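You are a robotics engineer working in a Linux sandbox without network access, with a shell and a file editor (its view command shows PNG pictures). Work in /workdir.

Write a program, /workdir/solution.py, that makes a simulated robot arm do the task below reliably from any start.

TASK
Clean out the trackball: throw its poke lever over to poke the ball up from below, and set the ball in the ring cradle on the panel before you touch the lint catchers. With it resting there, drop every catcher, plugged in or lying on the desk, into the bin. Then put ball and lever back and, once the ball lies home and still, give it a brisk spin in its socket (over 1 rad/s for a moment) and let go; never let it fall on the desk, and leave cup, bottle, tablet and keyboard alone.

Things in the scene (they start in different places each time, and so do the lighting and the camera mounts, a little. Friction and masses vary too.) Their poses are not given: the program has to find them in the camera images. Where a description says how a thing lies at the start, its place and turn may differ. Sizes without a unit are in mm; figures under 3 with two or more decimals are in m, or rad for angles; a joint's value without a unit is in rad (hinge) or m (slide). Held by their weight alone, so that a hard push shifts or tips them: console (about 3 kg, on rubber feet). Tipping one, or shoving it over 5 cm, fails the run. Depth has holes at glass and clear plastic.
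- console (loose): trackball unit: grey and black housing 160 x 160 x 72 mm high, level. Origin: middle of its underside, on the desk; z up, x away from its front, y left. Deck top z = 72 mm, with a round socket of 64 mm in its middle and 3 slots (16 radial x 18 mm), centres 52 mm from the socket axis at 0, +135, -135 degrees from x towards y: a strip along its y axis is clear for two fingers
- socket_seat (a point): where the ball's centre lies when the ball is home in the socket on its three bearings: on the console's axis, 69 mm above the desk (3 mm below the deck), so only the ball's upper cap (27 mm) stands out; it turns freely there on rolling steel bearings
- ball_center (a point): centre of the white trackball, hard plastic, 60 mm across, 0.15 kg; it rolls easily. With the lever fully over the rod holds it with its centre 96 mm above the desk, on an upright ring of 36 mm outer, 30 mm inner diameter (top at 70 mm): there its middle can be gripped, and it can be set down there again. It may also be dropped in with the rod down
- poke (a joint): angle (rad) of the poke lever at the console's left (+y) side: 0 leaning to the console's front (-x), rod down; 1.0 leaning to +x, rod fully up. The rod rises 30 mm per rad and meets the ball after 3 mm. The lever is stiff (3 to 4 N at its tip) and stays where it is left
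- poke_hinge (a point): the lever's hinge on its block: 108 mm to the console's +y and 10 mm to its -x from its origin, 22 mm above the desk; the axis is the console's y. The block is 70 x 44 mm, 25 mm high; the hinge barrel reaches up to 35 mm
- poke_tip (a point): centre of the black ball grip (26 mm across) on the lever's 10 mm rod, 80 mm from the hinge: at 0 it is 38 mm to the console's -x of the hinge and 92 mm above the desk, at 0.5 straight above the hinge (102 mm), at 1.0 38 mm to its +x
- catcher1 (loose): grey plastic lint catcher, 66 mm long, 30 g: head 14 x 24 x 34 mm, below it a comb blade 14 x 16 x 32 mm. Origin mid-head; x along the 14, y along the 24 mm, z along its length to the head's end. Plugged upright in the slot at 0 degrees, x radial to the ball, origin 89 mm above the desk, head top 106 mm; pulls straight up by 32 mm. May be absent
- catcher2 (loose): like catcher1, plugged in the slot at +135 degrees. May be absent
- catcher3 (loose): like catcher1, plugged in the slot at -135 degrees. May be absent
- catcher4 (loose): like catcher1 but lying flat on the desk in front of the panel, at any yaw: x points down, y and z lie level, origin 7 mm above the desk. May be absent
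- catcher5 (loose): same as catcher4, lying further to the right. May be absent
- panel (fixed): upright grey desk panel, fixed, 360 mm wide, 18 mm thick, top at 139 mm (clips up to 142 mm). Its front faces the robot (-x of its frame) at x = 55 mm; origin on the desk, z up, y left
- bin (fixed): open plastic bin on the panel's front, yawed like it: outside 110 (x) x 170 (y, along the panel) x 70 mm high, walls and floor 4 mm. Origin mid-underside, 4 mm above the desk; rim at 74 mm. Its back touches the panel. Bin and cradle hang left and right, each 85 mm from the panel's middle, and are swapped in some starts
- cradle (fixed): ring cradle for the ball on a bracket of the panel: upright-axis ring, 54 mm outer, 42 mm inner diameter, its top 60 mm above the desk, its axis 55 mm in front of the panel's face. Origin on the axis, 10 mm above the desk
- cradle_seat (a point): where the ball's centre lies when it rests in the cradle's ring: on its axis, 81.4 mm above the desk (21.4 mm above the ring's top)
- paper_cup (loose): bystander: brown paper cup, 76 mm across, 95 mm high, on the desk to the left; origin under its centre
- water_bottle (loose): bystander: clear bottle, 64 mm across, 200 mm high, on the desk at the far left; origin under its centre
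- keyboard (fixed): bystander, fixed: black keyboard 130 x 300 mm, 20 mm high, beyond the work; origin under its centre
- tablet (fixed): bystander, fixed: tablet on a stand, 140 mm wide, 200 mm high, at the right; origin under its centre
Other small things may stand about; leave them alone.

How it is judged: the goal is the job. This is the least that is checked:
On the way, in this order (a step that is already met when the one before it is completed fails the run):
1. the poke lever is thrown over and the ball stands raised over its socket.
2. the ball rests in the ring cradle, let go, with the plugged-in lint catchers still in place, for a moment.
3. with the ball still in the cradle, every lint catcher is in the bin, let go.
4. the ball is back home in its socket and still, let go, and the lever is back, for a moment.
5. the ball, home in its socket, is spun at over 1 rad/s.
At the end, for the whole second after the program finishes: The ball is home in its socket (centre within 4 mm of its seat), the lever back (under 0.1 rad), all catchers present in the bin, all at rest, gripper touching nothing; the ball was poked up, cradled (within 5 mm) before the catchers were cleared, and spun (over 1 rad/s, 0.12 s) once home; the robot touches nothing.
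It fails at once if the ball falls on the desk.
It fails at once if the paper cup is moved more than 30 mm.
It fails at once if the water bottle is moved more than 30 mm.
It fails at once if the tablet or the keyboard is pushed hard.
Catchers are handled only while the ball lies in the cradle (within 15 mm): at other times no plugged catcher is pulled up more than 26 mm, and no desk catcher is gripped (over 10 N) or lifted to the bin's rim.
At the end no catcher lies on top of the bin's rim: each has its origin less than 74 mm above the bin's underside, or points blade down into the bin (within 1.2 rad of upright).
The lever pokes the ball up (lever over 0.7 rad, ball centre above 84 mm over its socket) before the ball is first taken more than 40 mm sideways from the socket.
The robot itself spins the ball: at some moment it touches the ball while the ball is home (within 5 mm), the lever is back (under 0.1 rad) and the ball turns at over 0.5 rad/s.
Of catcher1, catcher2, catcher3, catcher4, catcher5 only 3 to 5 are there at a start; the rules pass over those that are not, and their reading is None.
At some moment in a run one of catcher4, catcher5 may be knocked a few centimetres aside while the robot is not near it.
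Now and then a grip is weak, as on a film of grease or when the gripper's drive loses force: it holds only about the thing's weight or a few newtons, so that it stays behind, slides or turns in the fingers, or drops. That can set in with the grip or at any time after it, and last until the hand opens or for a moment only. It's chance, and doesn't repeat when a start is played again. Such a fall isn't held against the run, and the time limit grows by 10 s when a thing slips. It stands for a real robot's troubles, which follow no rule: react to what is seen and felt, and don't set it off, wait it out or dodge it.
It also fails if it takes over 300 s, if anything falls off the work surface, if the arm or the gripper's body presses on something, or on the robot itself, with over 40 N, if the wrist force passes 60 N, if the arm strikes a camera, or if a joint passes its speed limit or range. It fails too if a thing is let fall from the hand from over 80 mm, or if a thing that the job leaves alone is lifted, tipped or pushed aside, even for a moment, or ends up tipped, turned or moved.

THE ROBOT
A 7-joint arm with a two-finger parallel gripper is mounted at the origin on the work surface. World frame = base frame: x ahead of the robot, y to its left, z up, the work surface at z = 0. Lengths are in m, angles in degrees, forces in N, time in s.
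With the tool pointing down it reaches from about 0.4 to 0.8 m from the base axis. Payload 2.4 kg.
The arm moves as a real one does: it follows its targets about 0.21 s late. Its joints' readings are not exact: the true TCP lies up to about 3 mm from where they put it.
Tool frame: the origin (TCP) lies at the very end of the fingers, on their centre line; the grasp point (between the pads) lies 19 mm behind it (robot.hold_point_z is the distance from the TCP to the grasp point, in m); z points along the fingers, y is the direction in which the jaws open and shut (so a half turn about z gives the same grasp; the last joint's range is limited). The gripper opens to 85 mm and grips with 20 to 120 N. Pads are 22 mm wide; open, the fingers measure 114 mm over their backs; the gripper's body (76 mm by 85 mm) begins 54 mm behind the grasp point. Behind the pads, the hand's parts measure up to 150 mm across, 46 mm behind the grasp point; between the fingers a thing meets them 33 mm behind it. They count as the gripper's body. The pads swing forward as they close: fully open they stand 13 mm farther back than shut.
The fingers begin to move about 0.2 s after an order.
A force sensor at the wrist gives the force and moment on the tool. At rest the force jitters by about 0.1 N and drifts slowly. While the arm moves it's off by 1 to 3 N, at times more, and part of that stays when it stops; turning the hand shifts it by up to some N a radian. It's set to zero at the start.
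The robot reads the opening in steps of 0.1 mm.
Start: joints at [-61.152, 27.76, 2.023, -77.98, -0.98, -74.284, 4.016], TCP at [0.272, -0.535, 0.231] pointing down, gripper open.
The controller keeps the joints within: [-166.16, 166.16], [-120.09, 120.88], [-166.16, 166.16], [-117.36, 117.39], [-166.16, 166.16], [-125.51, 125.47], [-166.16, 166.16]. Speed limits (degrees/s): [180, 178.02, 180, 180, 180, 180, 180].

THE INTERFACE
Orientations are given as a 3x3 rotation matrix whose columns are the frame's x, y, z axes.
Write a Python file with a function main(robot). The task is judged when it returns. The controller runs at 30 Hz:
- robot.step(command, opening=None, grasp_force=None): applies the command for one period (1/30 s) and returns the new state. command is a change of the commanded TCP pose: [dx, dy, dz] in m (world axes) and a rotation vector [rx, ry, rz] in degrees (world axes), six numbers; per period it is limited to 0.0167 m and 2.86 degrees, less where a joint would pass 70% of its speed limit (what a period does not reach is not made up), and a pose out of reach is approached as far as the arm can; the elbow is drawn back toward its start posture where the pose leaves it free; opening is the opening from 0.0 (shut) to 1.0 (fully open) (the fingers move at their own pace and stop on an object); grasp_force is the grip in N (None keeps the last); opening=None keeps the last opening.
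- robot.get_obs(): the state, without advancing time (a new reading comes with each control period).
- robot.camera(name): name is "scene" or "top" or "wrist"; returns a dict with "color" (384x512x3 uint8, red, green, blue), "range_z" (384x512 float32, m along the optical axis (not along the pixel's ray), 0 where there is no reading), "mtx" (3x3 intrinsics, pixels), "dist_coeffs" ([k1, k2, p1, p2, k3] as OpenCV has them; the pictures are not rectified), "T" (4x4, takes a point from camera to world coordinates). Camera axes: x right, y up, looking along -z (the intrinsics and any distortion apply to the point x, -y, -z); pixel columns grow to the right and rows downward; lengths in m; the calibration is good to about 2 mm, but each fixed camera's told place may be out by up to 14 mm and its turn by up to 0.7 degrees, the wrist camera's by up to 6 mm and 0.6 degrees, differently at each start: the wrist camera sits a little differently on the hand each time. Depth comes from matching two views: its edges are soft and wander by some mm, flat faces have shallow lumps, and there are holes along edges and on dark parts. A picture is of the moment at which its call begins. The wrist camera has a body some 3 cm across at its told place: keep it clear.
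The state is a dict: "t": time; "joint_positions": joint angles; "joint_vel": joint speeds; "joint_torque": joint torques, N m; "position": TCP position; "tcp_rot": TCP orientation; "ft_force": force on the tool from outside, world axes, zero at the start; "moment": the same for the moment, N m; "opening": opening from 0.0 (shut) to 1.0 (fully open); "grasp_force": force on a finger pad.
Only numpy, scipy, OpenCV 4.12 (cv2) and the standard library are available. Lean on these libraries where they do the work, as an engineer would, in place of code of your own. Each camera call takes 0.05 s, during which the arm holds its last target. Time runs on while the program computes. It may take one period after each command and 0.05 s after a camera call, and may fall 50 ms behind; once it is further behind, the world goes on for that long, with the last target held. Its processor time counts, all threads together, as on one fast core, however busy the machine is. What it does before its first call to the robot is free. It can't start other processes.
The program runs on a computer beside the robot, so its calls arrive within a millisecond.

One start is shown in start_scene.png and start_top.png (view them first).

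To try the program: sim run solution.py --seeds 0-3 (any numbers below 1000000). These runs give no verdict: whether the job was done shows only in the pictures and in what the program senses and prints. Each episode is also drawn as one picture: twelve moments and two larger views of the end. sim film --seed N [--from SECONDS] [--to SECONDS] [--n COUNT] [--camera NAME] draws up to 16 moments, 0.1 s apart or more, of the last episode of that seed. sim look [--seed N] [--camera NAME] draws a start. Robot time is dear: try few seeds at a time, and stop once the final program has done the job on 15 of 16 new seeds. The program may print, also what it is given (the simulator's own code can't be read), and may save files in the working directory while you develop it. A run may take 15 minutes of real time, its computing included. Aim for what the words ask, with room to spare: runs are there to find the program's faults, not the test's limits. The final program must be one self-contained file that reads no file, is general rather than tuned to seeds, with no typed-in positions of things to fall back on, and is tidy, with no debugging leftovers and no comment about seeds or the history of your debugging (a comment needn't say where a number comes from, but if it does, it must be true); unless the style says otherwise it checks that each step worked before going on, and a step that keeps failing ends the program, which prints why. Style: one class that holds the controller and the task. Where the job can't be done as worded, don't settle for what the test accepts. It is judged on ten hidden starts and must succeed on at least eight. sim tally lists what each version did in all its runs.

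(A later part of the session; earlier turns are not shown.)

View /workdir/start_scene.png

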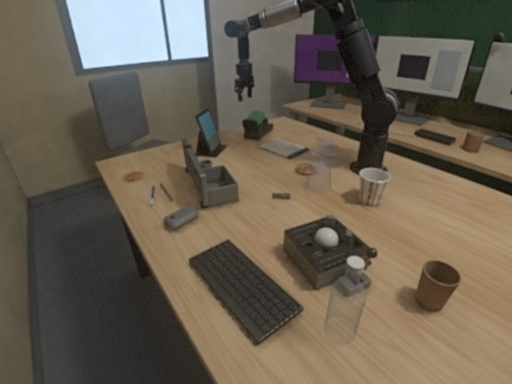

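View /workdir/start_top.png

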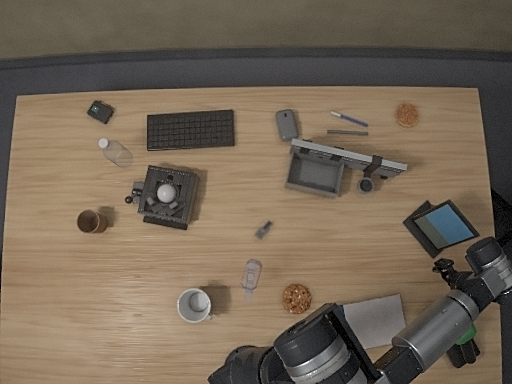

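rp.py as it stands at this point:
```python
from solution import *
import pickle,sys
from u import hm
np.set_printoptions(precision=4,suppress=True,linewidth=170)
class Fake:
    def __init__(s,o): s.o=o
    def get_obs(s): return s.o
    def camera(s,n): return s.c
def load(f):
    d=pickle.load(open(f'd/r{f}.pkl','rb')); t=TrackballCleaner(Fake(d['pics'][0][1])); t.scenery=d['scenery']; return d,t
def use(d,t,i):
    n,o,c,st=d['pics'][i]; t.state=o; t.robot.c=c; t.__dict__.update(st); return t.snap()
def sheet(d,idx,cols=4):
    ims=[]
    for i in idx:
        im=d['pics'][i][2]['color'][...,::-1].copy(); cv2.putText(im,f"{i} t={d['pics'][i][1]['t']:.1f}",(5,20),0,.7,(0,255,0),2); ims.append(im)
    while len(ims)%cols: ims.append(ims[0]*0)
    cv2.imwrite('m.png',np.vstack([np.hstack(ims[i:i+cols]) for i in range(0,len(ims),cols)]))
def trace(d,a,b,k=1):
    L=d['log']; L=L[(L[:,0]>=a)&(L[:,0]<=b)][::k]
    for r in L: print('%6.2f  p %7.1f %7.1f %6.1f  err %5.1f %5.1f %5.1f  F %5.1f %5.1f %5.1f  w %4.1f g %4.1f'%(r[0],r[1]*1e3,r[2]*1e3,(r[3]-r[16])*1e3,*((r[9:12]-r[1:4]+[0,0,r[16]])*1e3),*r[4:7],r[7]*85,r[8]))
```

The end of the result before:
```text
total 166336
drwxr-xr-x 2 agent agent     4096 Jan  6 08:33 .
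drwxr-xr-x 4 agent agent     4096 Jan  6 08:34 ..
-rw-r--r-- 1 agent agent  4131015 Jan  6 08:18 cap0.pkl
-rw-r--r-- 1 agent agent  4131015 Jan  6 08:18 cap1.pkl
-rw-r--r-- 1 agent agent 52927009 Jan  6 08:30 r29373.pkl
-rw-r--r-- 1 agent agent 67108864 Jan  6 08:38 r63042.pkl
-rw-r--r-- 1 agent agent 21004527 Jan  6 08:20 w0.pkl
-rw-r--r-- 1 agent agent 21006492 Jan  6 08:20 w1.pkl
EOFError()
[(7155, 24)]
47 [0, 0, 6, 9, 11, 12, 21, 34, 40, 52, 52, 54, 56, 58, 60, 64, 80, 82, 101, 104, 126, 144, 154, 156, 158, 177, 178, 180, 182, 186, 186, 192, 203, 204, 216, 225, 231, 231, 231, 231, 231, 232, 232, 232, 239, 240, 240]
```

```bash
cd /workdir; python3 -c "
from rp import *
d,t=load(5)
trace(d,220.6,223,1); print(); trace(d,148.6,151.5,3)
L=d['log']; F=np.linalg.norm(L[:,4:7],axis=1)
from scipy.signal import find_peaks
print([(round(L[i,0],1),L[i,4:7].round(1).tolist()) for i in find_peaks(F,height=6,distance=40)[0]])
im=[d['pics'][i][2]['color'].astype(float).mean(2)[60:240,190:370] for i in range(36,47)]
def hp(g): return np.clip(128+25*(cv2.GaussianBlur(g,(0,0),1)-cv2.GaussianBlur(g,(0,0),6)),0,255).astype(np.uint8)
top=np.hstack([cv2.resize(hp(g),(512,512)) for g in (np.mean(im[:4],0),np.mean(im[4:8],0),np.mean(im[9:],0),im[10])])
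sheet(d,[16,18,20,21,25,22,24,28]); cv2.imwrite('m.png',np.vstack([cv2.imread('m.png'),cv2.cvtColor(top,cv2.COLOR_GRAY2BGR)]))
"
```

View /workdir/m.png

```text
220.62  p   467.1   226.2  104.8  err  -0.1   0.4  -1.7  F  -1.5  -2.2   0.3  w  0.0 g  0.0
220.65  p   467.1   226.2  104.5  err  -0.1   0.4  -1.7  F  -1.6  -2.2   0.2  w  0.0 g  0.0
220.68  p   467.1   226.2  104.2  err  -0.1   0.4  -1.7  F  -1.6  -2.1   0.3  w  0.0 g  0.0
220.72  p   467.1   226.2  104.0  err  -0.1   0.4  -1.7  F  -1.7  -2.2   0.2  w  0.0 g  0.0
220.75  p   467.1   226.2  103.7  err  -0.1   0.4  -1.7  F  -1.7  -2.3   0.2  w  0.0 g  0.0
220.78  p   467.1   226.2  103.4  err  -0.1   0.4  -1.7  F  -1.7  -2.2   0.2  w  0.0 g  0.0
220.82  p   467.1   226.2  103.2  err  -0.1   0.4  -1.7  F  -1.8  -2.3   0.3  w  0.0 g  0.0
220.85  p   467.1   226.2  102.9  err  -0.1   0.4  -1.7  F  -1.7  -2.3   0.2  w  0.0 g  0.0
220.88  p   467.1   226.2  102.7  err  -0.1   0.4  -1.7  F  -1.7  -2.4   0.3  w  0.0 g  0.0
220.92  p   467.1   226.2  102.4  err  -0.1   0.4  -1.7  F  -1.6  -2.3   0.1  w  0.0 g  0.0
220.95  p   467.1   226.2  102.1  err  -0.1   0.4  -1.7  F  -1.6  -2.4  -0.1  w  0.0 g  0.0
220.98  p   467.1   226.2  101.9  err  -0.1   0.4  -1.7  F  -1.5  -2.3  -0.0  w  0.0 g  0.0
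221.02  p   467.1   226.2  101.6  err  -0.1   0.4  -1.7  F  -1.7  -2.3   0.2  w  0.0 g  0.0
221.05  p   467.1   226.2  101.3  err  -0.1   0.4  -1.7  F  -1.7  -2.1   0.2  w  0.0 g  0.0
221.08  p   467.1   226.2  101.1  err  -0.1   0.4  -1.7  F  -1.8  -2.3   0.3  w  0.0 g  0.0
221.12  p   467.1   226.2  100.8  err  -0.1   0.4  -1.7  F  -1.6  -2.4   0.3  w  0.0 g  0.0
221.15  p   467.1   226.2  100.6  err  -0.1   0.4  -1.7  F  -1.6  -2.3   0.3  w  0.0 g  0.0
221.18  p   467.1   226.2  100.3  err  -0.1   0.4  -1.7  F  -1.4  -2.2   0.1  w  0.0 g  0.0
221.22  p   467.1   226.2  100.0  err  -0.1   0.4  -1.7  F  -1.7  -2.2   0.2  w  0.0 g  0.0
221.25  p   467.1   226.2   99.8  err  -0.1   0.4  -1.7  F  -1.7  -2.2   0.1  w  0.0 g  0.0
221.28  p   467.1   226.2   99.5  err  -0.1   0.4  -1.7  F  -1.5  -2.4   0.0  w  0.0 g  0.0
221.32  p   467.1   226.2   99.2  err  -0.1   0.4  -1.7  F  -1.5  -2.3   0.2  w  0.0 g  0.0
221.35  p   467.1   226.2   99.0  err  -0.1   0.4  -1.7  F  -1.5  -2.2   0.3  w  0.0 g  0.0
221.38  p   467.1   226.2   98.7  err  -0.1   0.4  -1.7  F  -1.6  -2.2   1.6  w  0.0 g  0.8
221.42  p   467.2   226.2   98.6  err  -0.2   0.3  -1.8  F  -1.6  -2.3   2.9  w  0.0 g  1.5
221.45  p   467.3   226.2   98.5  err  -0.1  -0.0   0.3  F  -1.7  -2.3   3.9  w  0.0 g  1.9
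221.48  p   467.3   226.2   98.5  err  -0.2   0.0   0.2  F  -1.8  -2.3   3.8  w  0.0 g  1.9
221.52  p   467.3   226.1   98.5  err  -0.2   0.1   0.1  F  -1.7  -2.1   3.7  w  0.0 g  1.9
221.55  p   467.3   226.1   98.5  err  -0.2   0.1  -0.1  F  -1.6  -2.2   3.7  w  0.0 g  1.8
221.58  p   467.3   226.0   98.5  err  -0.2   0.2  -0.3  F  -1.6  -2.2   3.7  w  0.0 g  1.8
221.62  p   467.3   226.0   98.5  err  -0.2   0.2  -0.4  F  -1.6  -2.2   3.5  w  0.0 g  1.7
221.65  p   467.3   226.0   98.5  err  -0.1   0.3  -0.5  F  -1.7  -2.2   3.5  w  0.0 g  1.7
221.68  p   467.3   225.9   98.5  err  -0.1   0.3  -0.5  F  -1.6  -2.1   3.6  w  0.0 g  1.7
221.72  p   467.3   225.9   98.5  err  -0.1   0.3  -0.5  F  -1.6  -2.2   3.5  w  0.0 g  1.6
221.75  p   467.3   225.9   98.5  err  -0.1   0.3  -0.5  F  -1.7  -2.2   3.3  w  0.0 g  1.6
221.78  p   467.2   225.9   98.5  err  -0.1   0.3  -0.5  F  -1.6  -2.2   3.2  w  0.0 g  1.6
221.82  p   467.2   225.9   98.5  err  -0.1   0.4  -0.5  F  -1.7  -2.2   3.2  w  0.0 g  1.5
221.85  p   467.2   225.8   98.5  err  -0.1   0.4  -0.5  F  -1.6  -2.3   3.2  w  0.0 g  1.5
221.88  p   467.2   225.8   98.5  err  -0.1   0.4  -0.5  F  -1.7  -2.2   3.4  w  0.0 g  1.7
221.92  p   467.2   225.8   98.5  err  -0.0   0.4  -0.4  F  -1.6  -2.2   3.9  w  0.0 g  1.9
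221.95  p   467.2   225.8   98.4  err  -0.0   0.4  -0.4  F  -1.7  -2.2   4.2  w  0.0 g  2.1
221.98  p   467.1   225.8   98.4  err  -0.0   0.5  -0.4  F  -1.5  -2.2   4.6  w  0.0 g  2.2
222.02  p   467.1   225.7   98.4  err   0.0   0.5  -0.3  F  -1.6  -2.3   4.8  w  0.0 g  2.3
222.05  p   467.1   225.7   98.4  err   0.1   0.5  -0.3  F  -1.7  -2.2   5.0  w  0.0 g  2.4
222.08  p   467.1   225.7   98.3  err   0.2   0.5  -0.3  F  -1.6  -2.2   5.2  w  0.0 g  2.5
222.12  p   467.1   225.7   98.3  err   0.5   0.6  -0.3  F  -1.6  -2.1   5.5  w  0.0 g  2.7
222.15  p   467.1   225.7   98.3  err   1.1   0.8  -0.2  F  -2.0  -2.2   5.8  w  0.0 g  2.9
222.18  p   467.2   225.7   98.3  err   2.0   0.9  -0.2  F  -2.2  -2.3   6.0  w  0.0 g  2.9
222.22  p   467.5   225.8   98.3  err   3.2   1.1  -0.2  F  -2.2  -2.4   6.0  w  0.0 g  2.9
222.25  p   467.8   226.0   98.3  err   4.7   1.3  -0.3  F  -2.2  -2.6   5.9  w  0.0 g  2.8
222.28  p   468.4   226.3   98.3  err   6.3   1.4  -0.3  F  -2.2  -2.6   5.7  w  0.0 g  2.8
222.32  p   469.3   226.7   98.4  err   8.0   1.5  -0.3  F  -1.9  -2.5   5.3  w  0.0 g  2.7
222.35  p   470.5   226.9   98.4  err   9.5   1.8  -0.4  F  -2.0  -2.2   4.9  w  0.0 g  2.5
222.38  p   472.1   227.2   98.4  err  10.8   2.1  -0.4  F  -1.8  -2.5   4.8  w  0.0 g  2.3
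222.42  p   473.9   227.3   98.5  err  11.9   2.5  -0.4  F  -2.2  -2.4   4.4  w  0.0 g  2.2
222.45  p   476.0   227.5   98.5  err  12.6   2.8  -0.4  F  -2.0  -2.8   4.2  w  0.0 g  2.2
222.48  p   478.3   228.0   98.5  err  13.0   2.9  -0.4  F  -2.1  -2.8   4.2  w  0.0 g  2.3
222.52  p   480.8   228.6   98.4  err  13.1   2.8  -0.4  F  -2.5  -2.2   4.6  w  0.0 g  2.3
222.55  p   483.4   229.2   98.4  err  12.8   2.6  -0.4  F  -2.2  -1.8   3.7  w  0.0 g  1.9
222.58  p   486.0   229.8   98.3  err  12.0   2.4  -0.3  F  -1.7  -1.5   2.6  w  0.0 g  1.1
222.62  p   488.4   230.3   98.2  err  11.0   2.2  -0.1  F  -1.9  -1.9   0.8  w  0.0 g  0.4
222.65  p   490.5   230.7   97.9  err   9.9   2.0   0.1  F  -1.8  -2.4   0.1  w  0.0 g  0.0
222.68  p   492.5   231.0   97.7  err   8.6   1.8   0.3  F  -1.3  -2.2   0.2  w  0.0 g  0.0
222.72  p   494.2   231.2   97.5  err   7.1   1.6   0.5  F  -1.7  -2.2   0.1  w  0.0 g  0.0
222.75  p   495.7   231.4   97.5  err   5.7   1.4   0.6  F  -1.7  -1.8   0.1  w  0.0 g  0.0
222.78  p   497.0   231.6   97.5  err   4.5   1.3   0.6  F  -1.7  -2.2   0.1  w  0.0 g  0.0
222.82  p   498.1   231.7   97.5  err   3.4   1.2   0.5  F  -1.6  -2.2  -0.1  w  0.0 g  0.0
222.85  p   498.9   231.8   97.6  err   2.6   1.0   0.6  F  -1.5  -2.0  -0.1  w  0.0 g  0.0
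222.88  p   499.5   231.9   97.8  err   2.0   1.0   1.0  F  -1.5  -2.2  -0.3  w  0.0 g  0.0
222.92  p   499.9   232.0   98.0  err   1.6   0.9   1.8  F  -1.6  -2.1  -0.3  w  0.0 g  0.0
222.95  p   500.2   232.0   98.3  err   1.3   0.8   3.1  F  -1.8  -2.0  -0.4  w  0.0 g  0.0
222.98  p   500.4   232.0   98.7  err   1.1   0.8   5.0  F  -1.7  -2.1  -0.4  w  0.0 g  0.0

148.60  p   432.2   257.1   92.5  err  -0.2   0.3  -3.7  F  -0.9  -4.0   0.1  w 29.9 g  0.0
148.70  p   432.1   257.1   90.6  err  -0.2   0.3  -3.7  F  -0.7  -4.1   0.3  w 29.9 g  0.0
148.80  p   432.1   257.1   88.6  err  -0.1   0.3  -3.7  F  -1.0  -3.8   0.3  w 29.9 g  0.0
148.90  p   432.1   257.1   86.6  err  -0.1   0.3  -3.7  F  -0.7  -4.0  -0.1  w 29.9 g  0.0
149.00  p   432.1   257.1   84.7  err  -0.1   0.4  -2.7  F  -0.9  -3.9  -0.1  w 29.9 g  0.0
149.10  p   432.0   257.0   83.4  err  -0.0   0.4  -1.4  F  -0.8  -4.0   0.1  w 29.9 g  0.0
149.20  p   431.9   256.9   82.7  err   0.1   0.5  -0.7  F  -0.7  -3.8   0.3  w 29.9 g  0.0
149.30  p   431.7   256.8   82.3  err   0.3   0.6  -0.3  F  -0.8  -4.0   0.2  w 29.9 g  0.0
149.40  p   431.4   256.6   82.1  err   0.6   0.8  -0.1  F  -0.8  -4.0   0.2  w 29.9 g  0.0
149.50  p   431.2   256.5   81.9  err   0.7   0.9   0.1  F  -0.8  -4.0   0.2  w 16.7 g  0.0
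149.60  p   431.6   256.7   82.1  err   0.3   0.7  -0.1  F  -1.0  -3.9  -0.2  w 13.2 g 41.2
149.70  p   431.8   256.9   82.2  err   0.2   0.5  -0.2  F  -1.0  -3.8  -0.2  w 13.2 g 41.2
149.80  p   431.9   256.9   82.2  err   0.0   0.5  -0.2  F  -0.9  -3.8  -0.2  w 13.7 g 12.8
149.90  p   432.0   257.0   82.3  err  -0.1   0.4  -0.3  F  -0.9  -3.9  -0.1  w 13.8 g  5.8
150.00  p   432.1   257.1   82.3  err  -0.1   0.3  -0.3  F  -1.0  -3.9  -0.1  w 13.8 g  5.7
150.10  p   432.1   257.1   82.3  err  -0.2   0.3  -0.3  F  -1.0  -4.0  -0.2  w 13.8 g  5.6
150.20  p   432.2   257.1   82.4  err  -0.3   0.3  -0.4  F  -0.9  -3.8   0.3  w 27.0 g  0.0
150.30  p   432.3   257.2   82.4  err  -0.3   0.2  -0.4  F  -1.0  -3.9   0.1  w 29.9 g  0.0
150.40  p   432.3   257.2   82.4  err  -0.3   0.2  -0.4  F  -0.9  -3.9  -0.0  w 29.9 g  0.0
150.50  p   432.3   257.2   82.4  err  -0.3   0.2  -0.1  F  -1.0  -3.9   0.0  w 29.9 g  0.0
150.60  p   432.1   257.1   82.6  err  -0.1   0.3   2.9  F  -1.0  -3.9  -0.1  w 29.9 g  0.0
150.70  p   431.6   256.7   84.1  err   0.4   0.7  10.8  F  -1.1  -4.2  -0.5  w 29.9 g  0.0
150.80  p   431.5   256.6   90.4  err   0.5   0.8  18.2  F  -0.4  -4.1  -0.8  w 29.9 g  0.0
150.90  p   431.9   256.9  101.5  err   0.0   0.5  21.3  F  -0.6  -3.6  -0.1  w 29.9 g  0.0
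151.00  p   432.4   257.3  114.6  err  -0.5   0.1  19.5  F  -0.9  -3.6  -0.2  w 29.9 g  0.0
151.10  p   432.8   257.5  126.3  err  -0.8  -0.1  12.9  F  -0.8  -4.0  -0.3  w 29.9 g  0.0
151.20  p   432.8   257.5  134.0  err  -0.8  -0.1   6.0  F  -0.6  -3.8  -0.2  w 29.9 g  0.0
151.30  p   432.4   257.2  137.6  err  -0.5  -1.1   2.8  F  -0.8  -3.5   0.1  w 29.9 g  0.0
151.40  p   432.0   255.9  139.2  err  -0.3  -8.3   3.2  F  -1.0  -3.6  -0.6  w 33.6 g  0.0
151.50  p   432.3   251.3  141.8  err  -1.1 -22.5   5.0  F  -0.8  -2.8   0.1  w 48.1 g  0.0
[(np.float64(31.0), [-5.6, -1.5, 7.5]), (np.float64(49.4), [-4.6, 1.1, 6.7]), (np.float64(68.9), [-2.4, -0.3, 17.9]), (np.float64(88.0), [-0.4, -2.6, 16.4]), (np.float64(163.8), [-1.4, -3.6, 5.1]), (np.float64(165.2), [-2.8, -6.6, -1.4]), (np.float64(191.5), [-4.2, 1.3, 11.4]), (np.float64(222.2), [-2.2, -2.4, 6.0]), (np.float64(237.5), [-2.8, -2.4, 7.1])]
```

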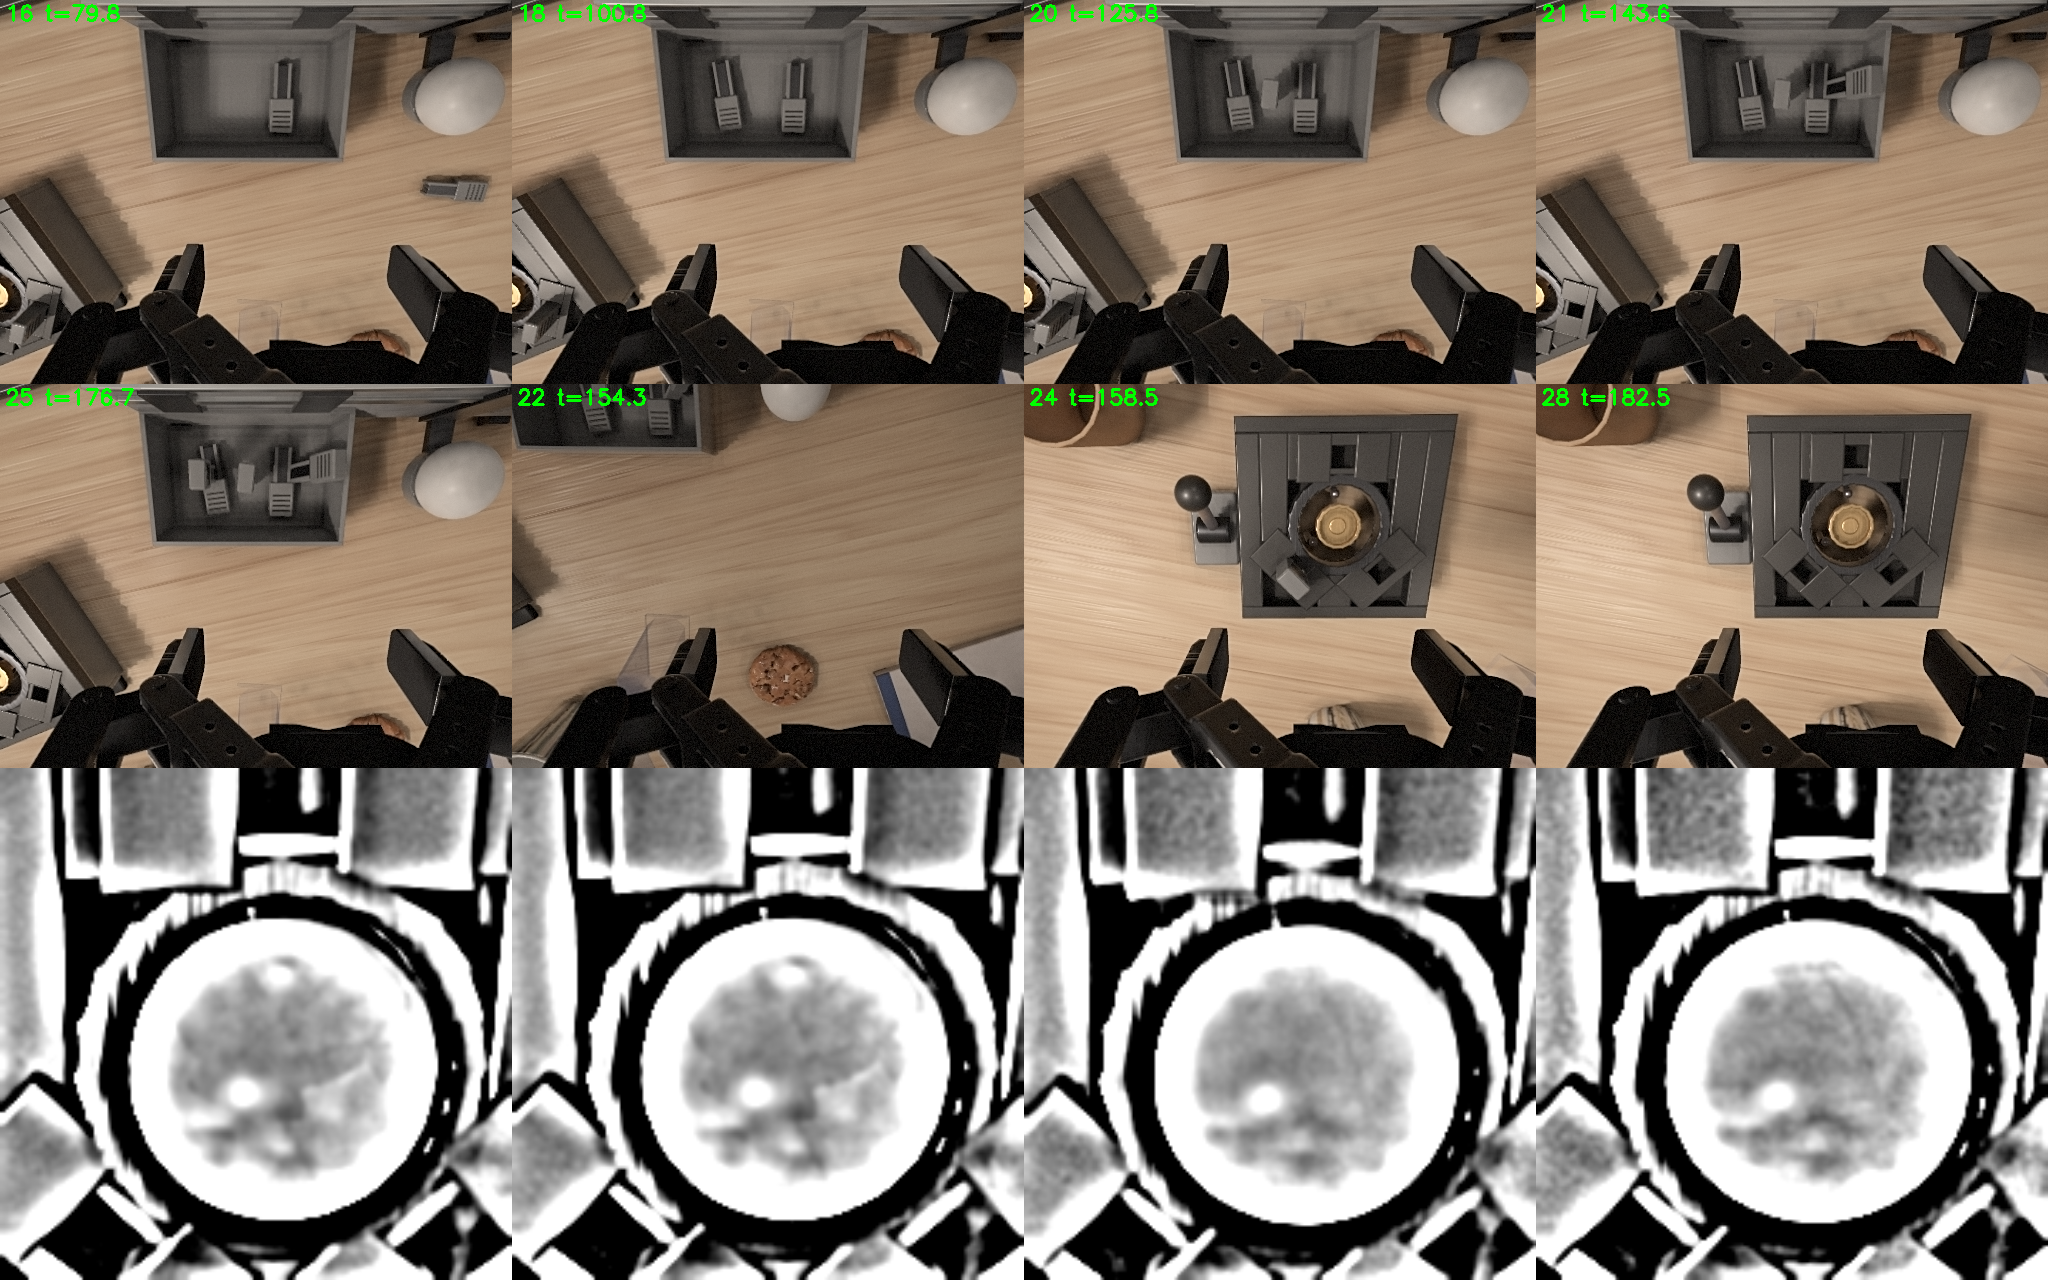

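```bash
cd /workdir; python3 -c "
from rp import *
d,t=load(5)
trace(d,67.6,69.8,3)
trace(d,164.4,166,3)
"; sim film --seed 5 --from 239.5 --to 249 --n 16 --camera wrist
```

```text
 67.62  p   441.9  -131.1   20.2  err  -0.1   0.3  -3.5  F  -1.2  -1.0   0.4  w 42.0 g  0.0
 67.72  p   441.9  -131.1   18.3  err  -0.1   0.4  -3.5  F  -1.1  -1.0   0.3  w 42.0 g  0.0
 67.82  p   441.9  -131.1   16.4  err  -0.1   0.4  -3.6  F  -1.5  -1.2   0.4  w 42.0 g  0.0
 67.92  p   441.9  -131.1   14.4  err  -0.1   0.4  -3.6  F  -1.3  -1.3   0.2  w 42.0 g  0.0
 68.02  p   441.9  -131.1   12.5  err  -0.1   0.4  -3.6  F  -1.3  -1.1   0.1  w 42.0 g  0.0
 68.12  p   441.9  -131.1   10.6  err  -0.1   0.4  -3.6  F  -1.3  -1.1   0.1  w 42.0 g  0.0
 68.22  p   441.9  -131.1    8.6  err  -0.1   0.4  -3.6  F  -1.1  -1.1   0.2  w 42.0 g  0.0
 68.32  p   441.9  -131.1    6.7  err  -0.1   0.3  -2.7  F  -1.2  -1.4   0.1  w 42.0 g  0.0
 68.42  p   441.8  -131.1    5.4  err  -0.0   0.3  -1.4  F  -1.3  -1.0   0.2  w 42.0 g  0.0
 68.52  p   441.9  -131.1    4.8  err  -0.1   0.4  -0.8  F  -1.5  -1.1   0.1  w 42.0 g  0.0
 68.62  p   441.9  -131.1    4.6  err  -0.1   0.4  -0.6  F  -1.6  -1.1   0.3  w 42.0 g  0.0
 68.72  p   442.0  -131.1    4.5  err  -0.2   0.4  -0.5  F  -1.5  -1.1   0.2  w 42.0 g  0.0
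 68.82  p   442.0  -131.1    4.5  err  -0.2   0.4  -0.5  F  -1.4  -1.2   0.2  w 28.8 g  0.0
 68.92  p   442.1  -131.1    4.6  err  -0.3   0.4  -0.6  F  -2.1  -0.5  15.8  w 22.5 g 41.2
 69.02  p   442.1  -131.1    4.6  err  -0.3   0.4  -0.6  F  -2.0  -0.3  15.0  w 22.5 g 41.1
 69.12  p   442.1  -131.1    4.6  err  -0.3   0.4  -0.6  F  -2.1  -0.3  15.1  w 22.5 g 41.1
 69.22  p   442.1  -131.1    4.6  err  -0.3   0.4  -0.6  F  -2.0  -0.3  15.0  w 22.5 g 41.1
 69.32  p   442.1  -131.1    4.6  err  -0.3   0.4   0.2  F  -2.0  -0.4  15.1  w 22.5 g 41.1
 69.42  p   442.1  -131.1    4.7  err  -0.3   0.4   3.7  F  -1.2  -1.4  -0.0  w 22.5 g 39.5
 69.52  p   441.2  -130.5    5.8  err   0.6  -0.2   6.3  F  -1.4  -1.2  -0.4  w 22.5 g 39.4
 69.62  p   440.6  -130.2    8.8  err   1.2  -0.5   7.1  F  -1.4  -1.0  -0.6  w 22.5 g 39.4
 69.72  p   440.9  -130.7   12.9  err   0.9  -0.0   6.7  F  -1.3  -1.1   0.1  w 22.5 g 39.4
164.40  p   431.7   256.5   82.5  err   0.2   0.7   4.0  F  -1.7  -4.9  -0.7  w 13.2 g 40.5
164.50  p   431.7   256.5   84.1  err   0.2   0.7   6.3  F  -1.4  -4.6  -1.0  w 13.2 g 40.4
164.60  p   431.7   256.5   87.5  err   0.2   0.7   6.7  F  -1.8  -5.2  -0.7  w 13.2 g 40.4
164.70  p   431.8   256.5   91.6  err   0.1   0.7   6.5  F  -1.9  -5.8  -0.7  w 13.2 g 40.4
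164.80  p   431.8   256.5   95.6  err   0.1   0.7   6.4  F  -2.4  -6.2  -1.0  w 13.2 g 40.4
164.90  p   431.8   256.6   99.6  err   0.1   0.7   6.3  F  -2.3  -5.9  -1.3  w 13.2 g 40.4
165.00  p   431.8   256.6  103.5  err   0.1   0.7   6.3  F  -2.5  -5.9  -1.4  w 13.2 g 40.4
165.10  p   431.8   256.6  107.4  err   0.1   0.6   6.3  F  -2.4  -6.5  -1.2  w 13.2 g 40.4
165.20  p   431.8   256.6  111.2  err   0.0   0.6   6.2  F  -2.8  -6.6  -1.4  w 13.2 g 40.4
165.30  p   432.3   257.2  115.2  err  -0.5   0.0   5.9  F  -0.6  -4.0  -0.3  w 13.2 g 40.5
165.40  p   433.0   258.2  119.3  err  -1.1  -0.9   2.7  F  -1.0  -3.9  -0.1  w 13.2 g 40.5
165.50  p   432.7   257.8  121.2  err  -0.8  -0.6   0.8  F  -1.1  -3.9  -0.3  w 13.2 g 40.5
165.65  p   432.2   257.2  122.0  err  -0.3   0.0   0.0  F  -0.9  -3.9  -0.4  w 13.2 g 40.5
165.75  p   432.0   257.1  122.1  err  -0.2   0.2   0.6  F  -0.8  -3.8  -0.5  w 13.2 g 40.5
165.85  p   431.9   256.9  122.9  err   0.0   0.4   4.8  F  -1.0  -3.9  -0.4  w 13.2 g 40.5
165.95  p   431.6   256.7  126.4  err   0.2   0.6  12.4  F  -0.5  -4.0  -0.9  w 13.2 g 40.5
picture: /workdir/pics/part_0_5.png
```

View /workdir/pics/part_0_5.png

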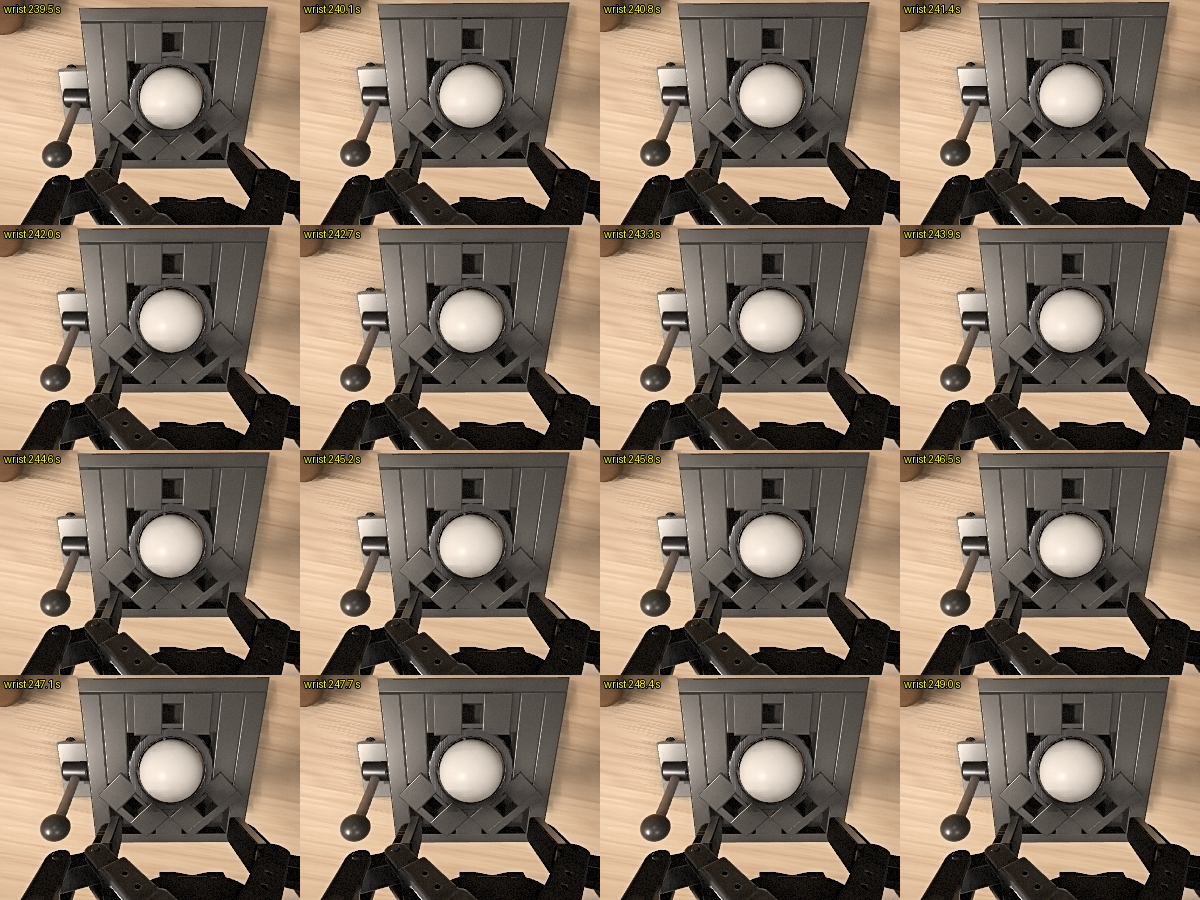

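```bash
cd /workdir; rm -f pics/look_*; time (for s in $(seq 20 79); do echo $s $(sim look --seed $s --camera top); done > looks.txt); python3 -c "
import cv2,numpy as np
L=[l.split() for l in open('looks.txt')]
ims=[]
for l in L:
    im=cv2.resize(cv2.imread(l[-1])[135:295,130:430],None,fx=1.33,fy=1.33,interpolation=cv2.INTER_CUBIC); cv2.putText(im,l[0],(3,16),0,.6,(255,0,0),2); ims.append(im)
for k in (0,1): cv2.imwrite(f'm{k}.png',np.vstack([np.hstack(ims[30*k+i:30*k+i+5]) for i in range(0,30,5)]))"
```

View /workdir/m0.png

View /workdir/m1.png

```text

real	1m35.775s
user	0m1.191s
sys	0m0.301s
```

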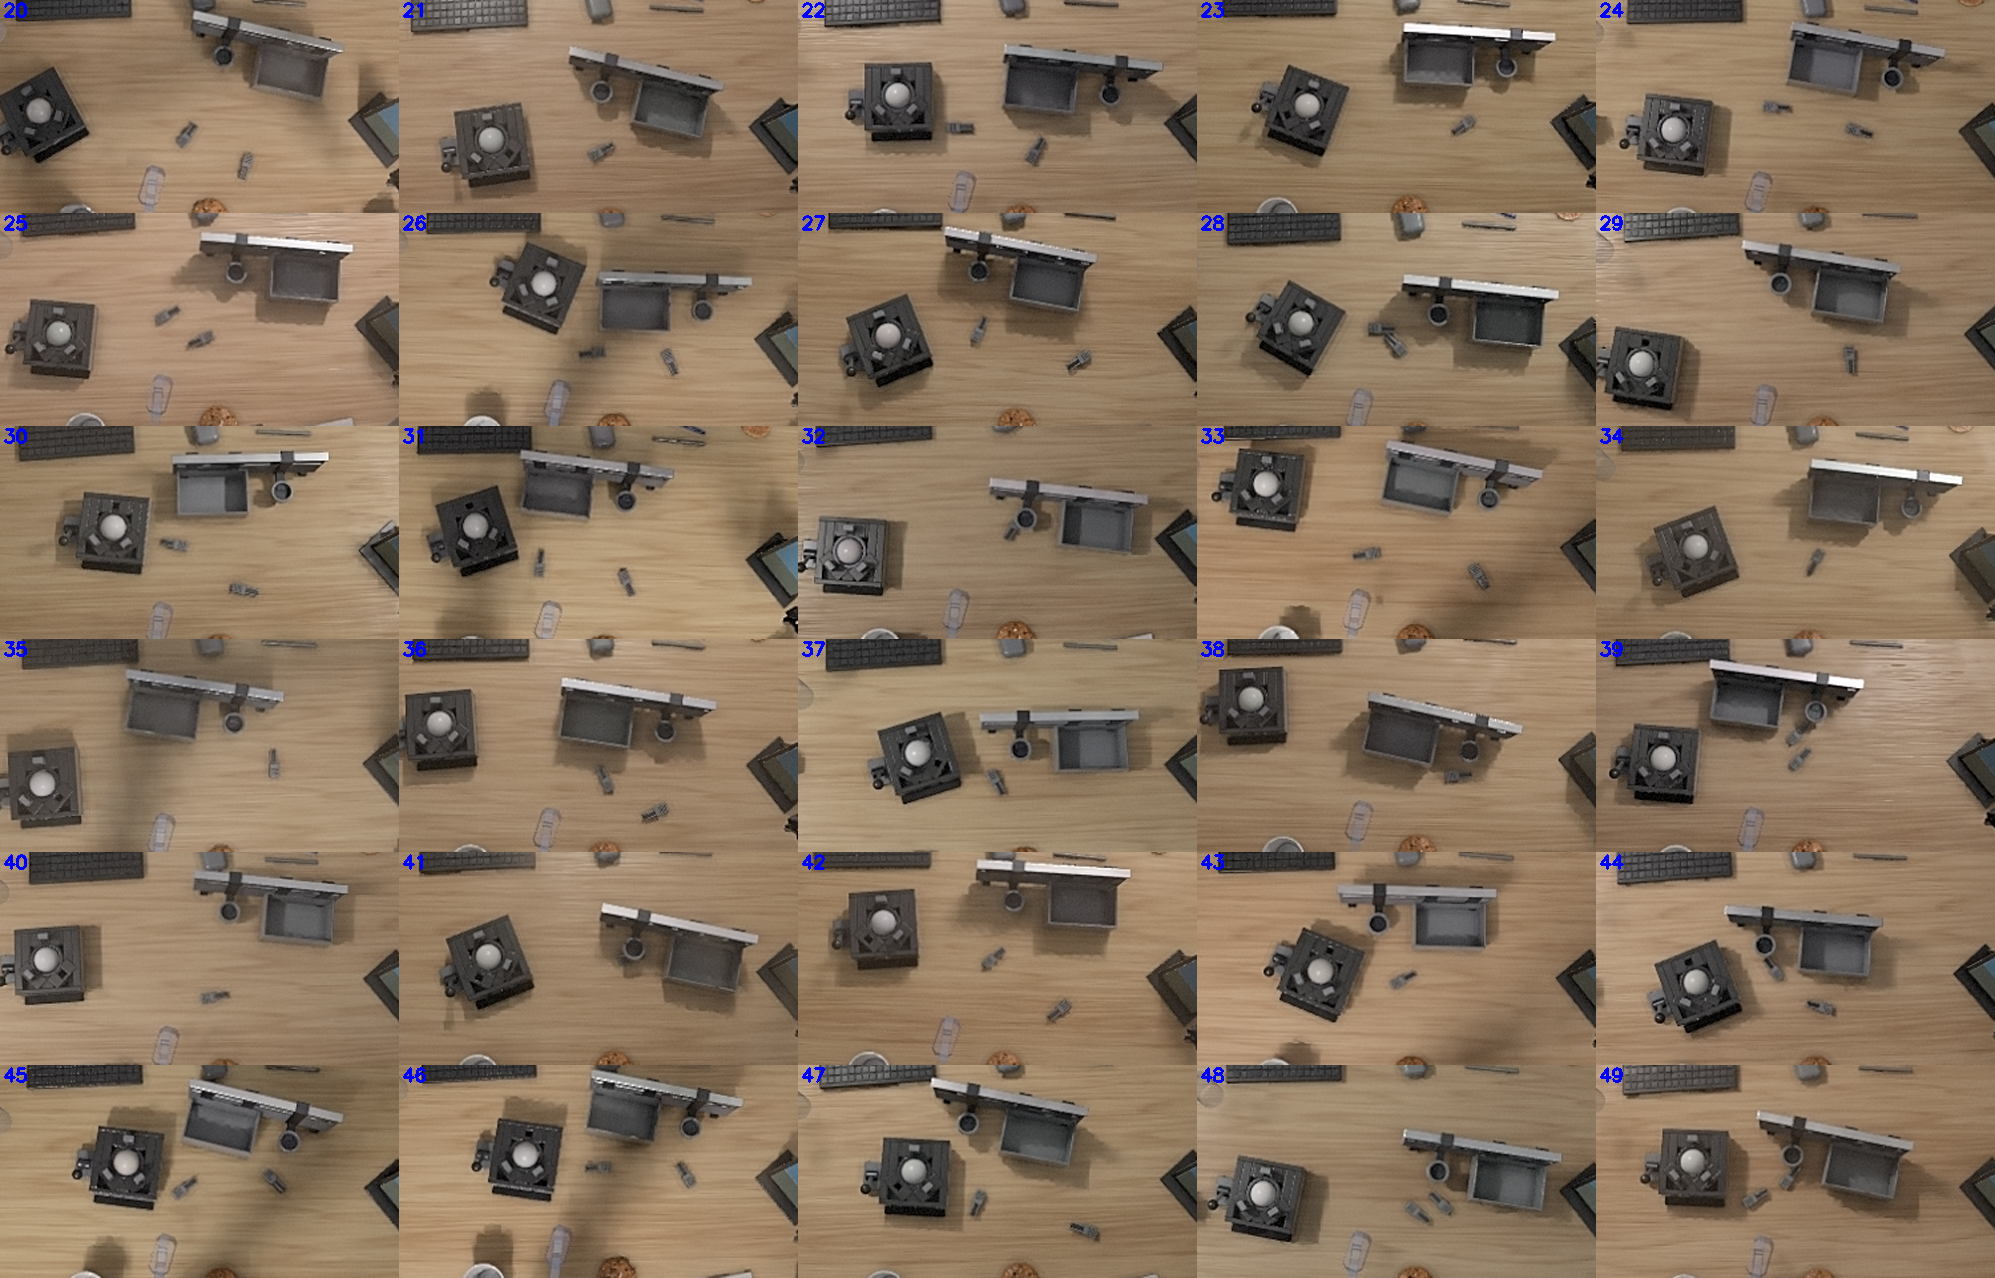

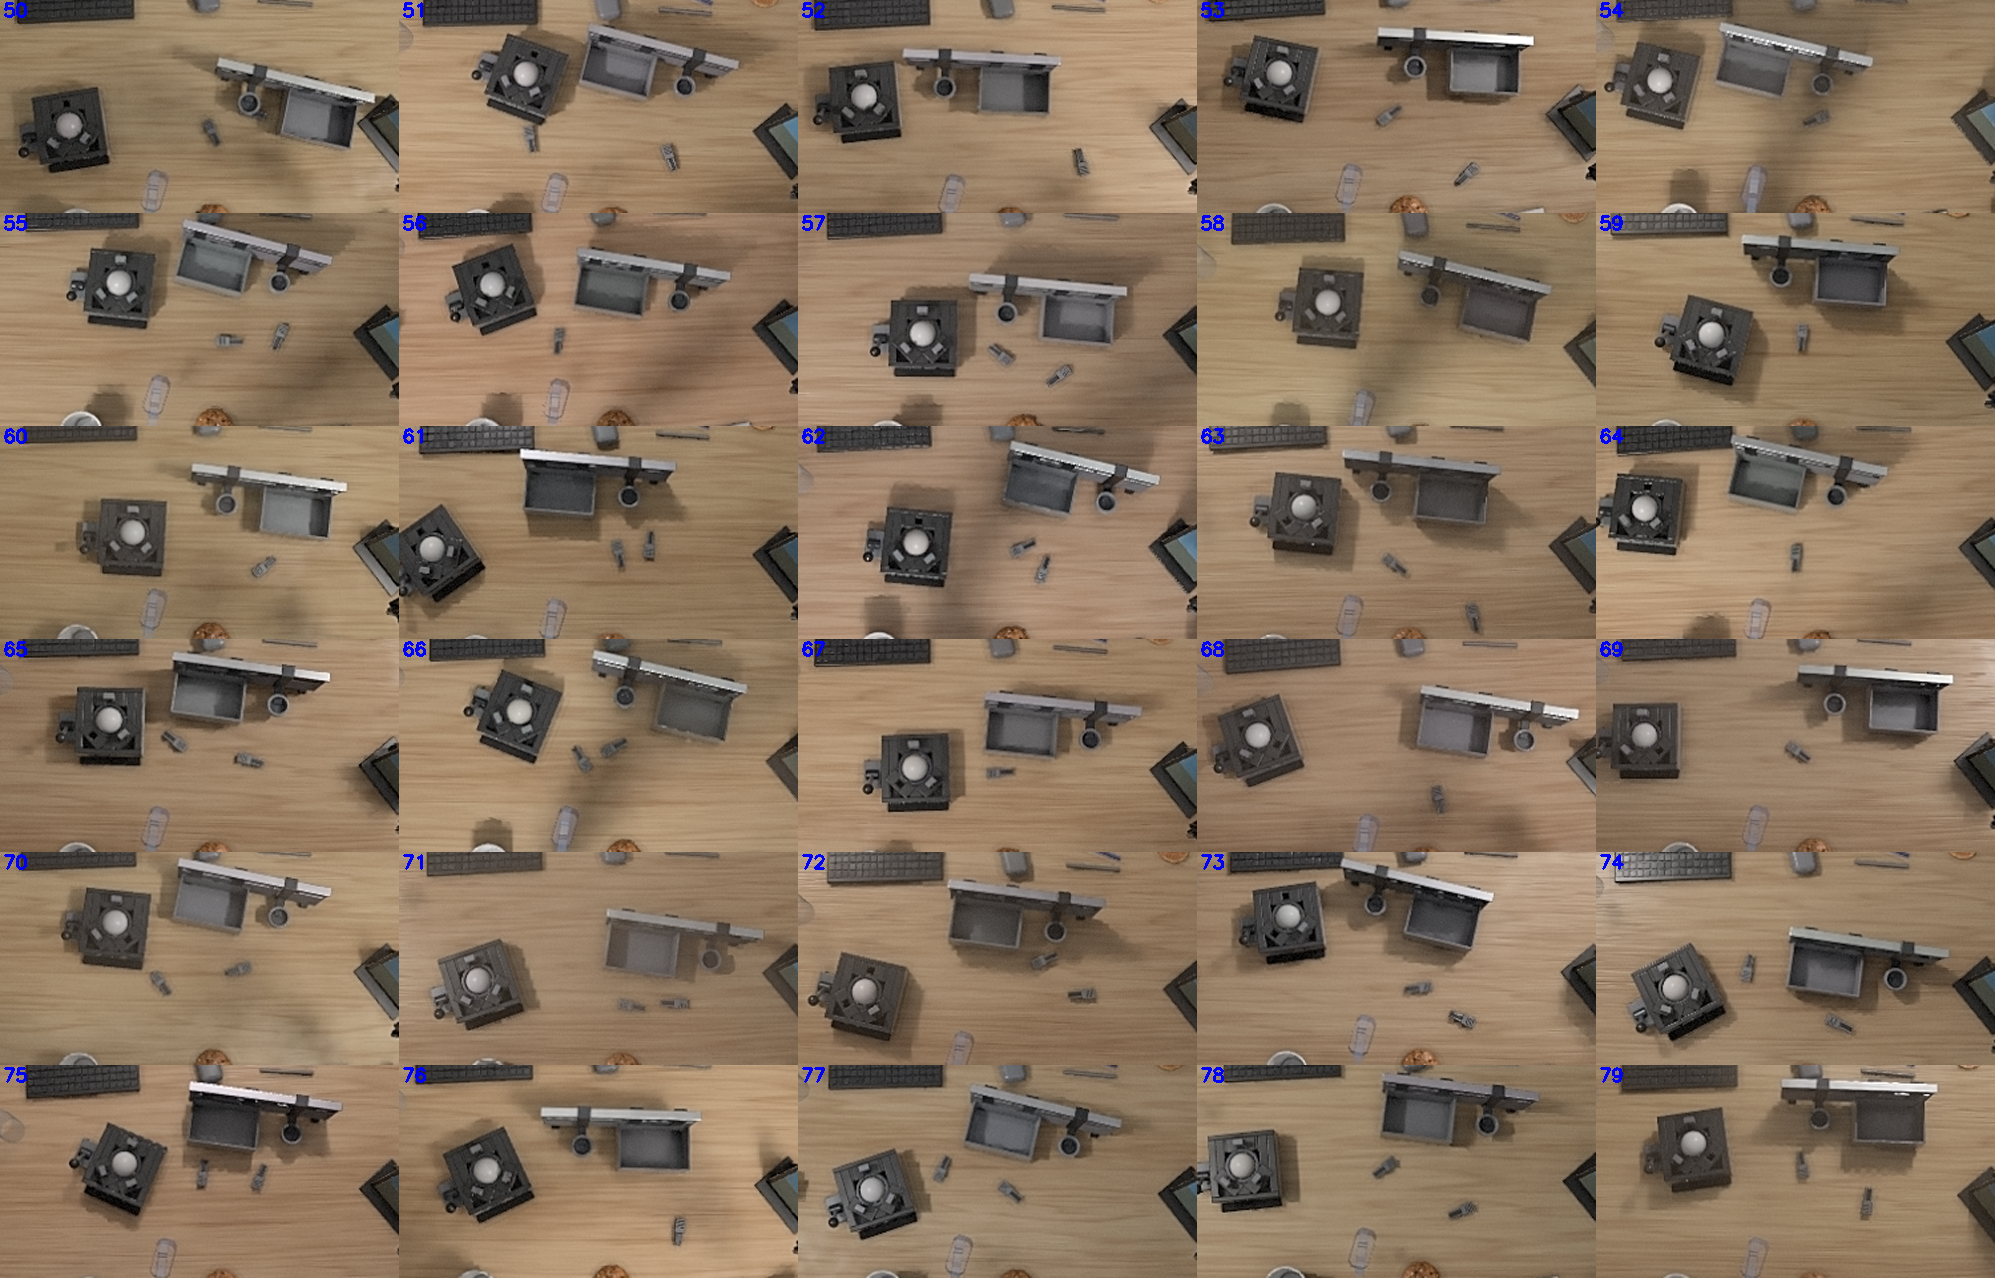

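```bash
cd /workdir; cat > kin.py <<'E'
from rp import *
Q=[];P=[];Rs=[]
for f in (5,29373):
    d,t=load(f); L=d['log'][::15]; Q.append(L[:,17:24]); P.append(L[:,1:4])
    for p in d['pics']: Rs.append((p[1]['joint_positions'],p[1]['tcp_rot']))
Q=np.radians(np.vstack(Q));P=np.vstack(P)
print(np.degrees(Q).min(0),np.degrees(Q).max(0))
import itertools
def rot(q,s):
    R=Rotation.identity(len(q)); out=[]
    for i in range(7):
        R=R*Rotation.from_euler('zyzyzyz'[i],s[i]*q[:,i]); out.append(R)
    return out
qq=np.radians([r[0] for r in Rs]); RR=Rotation.from_matrix([r[1] for r in Rs])
best=min(itertools.product((1,-1),repeat=7),key=lambda s:(lambda D:(D*D[0].inv()).magnitude().max())(rot(qq,s)[-1].inv()*RR))
D=rot(qq,best)[-1].inv()*RR; print(best,(D*D[0].inv()).magnitude().max(),D[0].as_matrix())
R=[r.as_matrix() for r in rot(Q,best)]
cols=[np.tile([0,0,1.],(len(Q),1)),R[0][:,:,0],R[0][:,:,1],R[2][:,:,2],R[2][:,:,0],R[2][:,:,1],R[3][:,:,2],R[3][:,:,0],R[4][:,:,0],R[4][:,:,1],R[5][:,:,2],R[5][:,:,0]]
A=np.stack(cols,-1).reshape(-1,len(cols)); x=np.linalg.lstsq(A,P.ravel(),rcond=None)[0]; print(x,np.abs(A@x-P.ravel()).max())
E
python3 kin.py
```

```text
[ -61.2636  -58.4626  -97.8704 -117.3169  -57.3784 -101.4118 -100.8864] [165.9623  40.5131  21.6636 -73.449   10.5054 -37.1006 147.4597]
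(1, 1, 1, -1, 1, -1, 1) 5.673088011602894e-16 [[-1.     -0.0006 -0.    ]
 [ 0.0006 -1.     -0.    ]
 [-0.     -0.      1.    ]]
[ 0.2676 -0.      0.0764  0.4399 -0.     -0.0644  0.4066  0.     -0.     -0.0463  0.3143 -0.    ] 1.0269562977782698e-15
```

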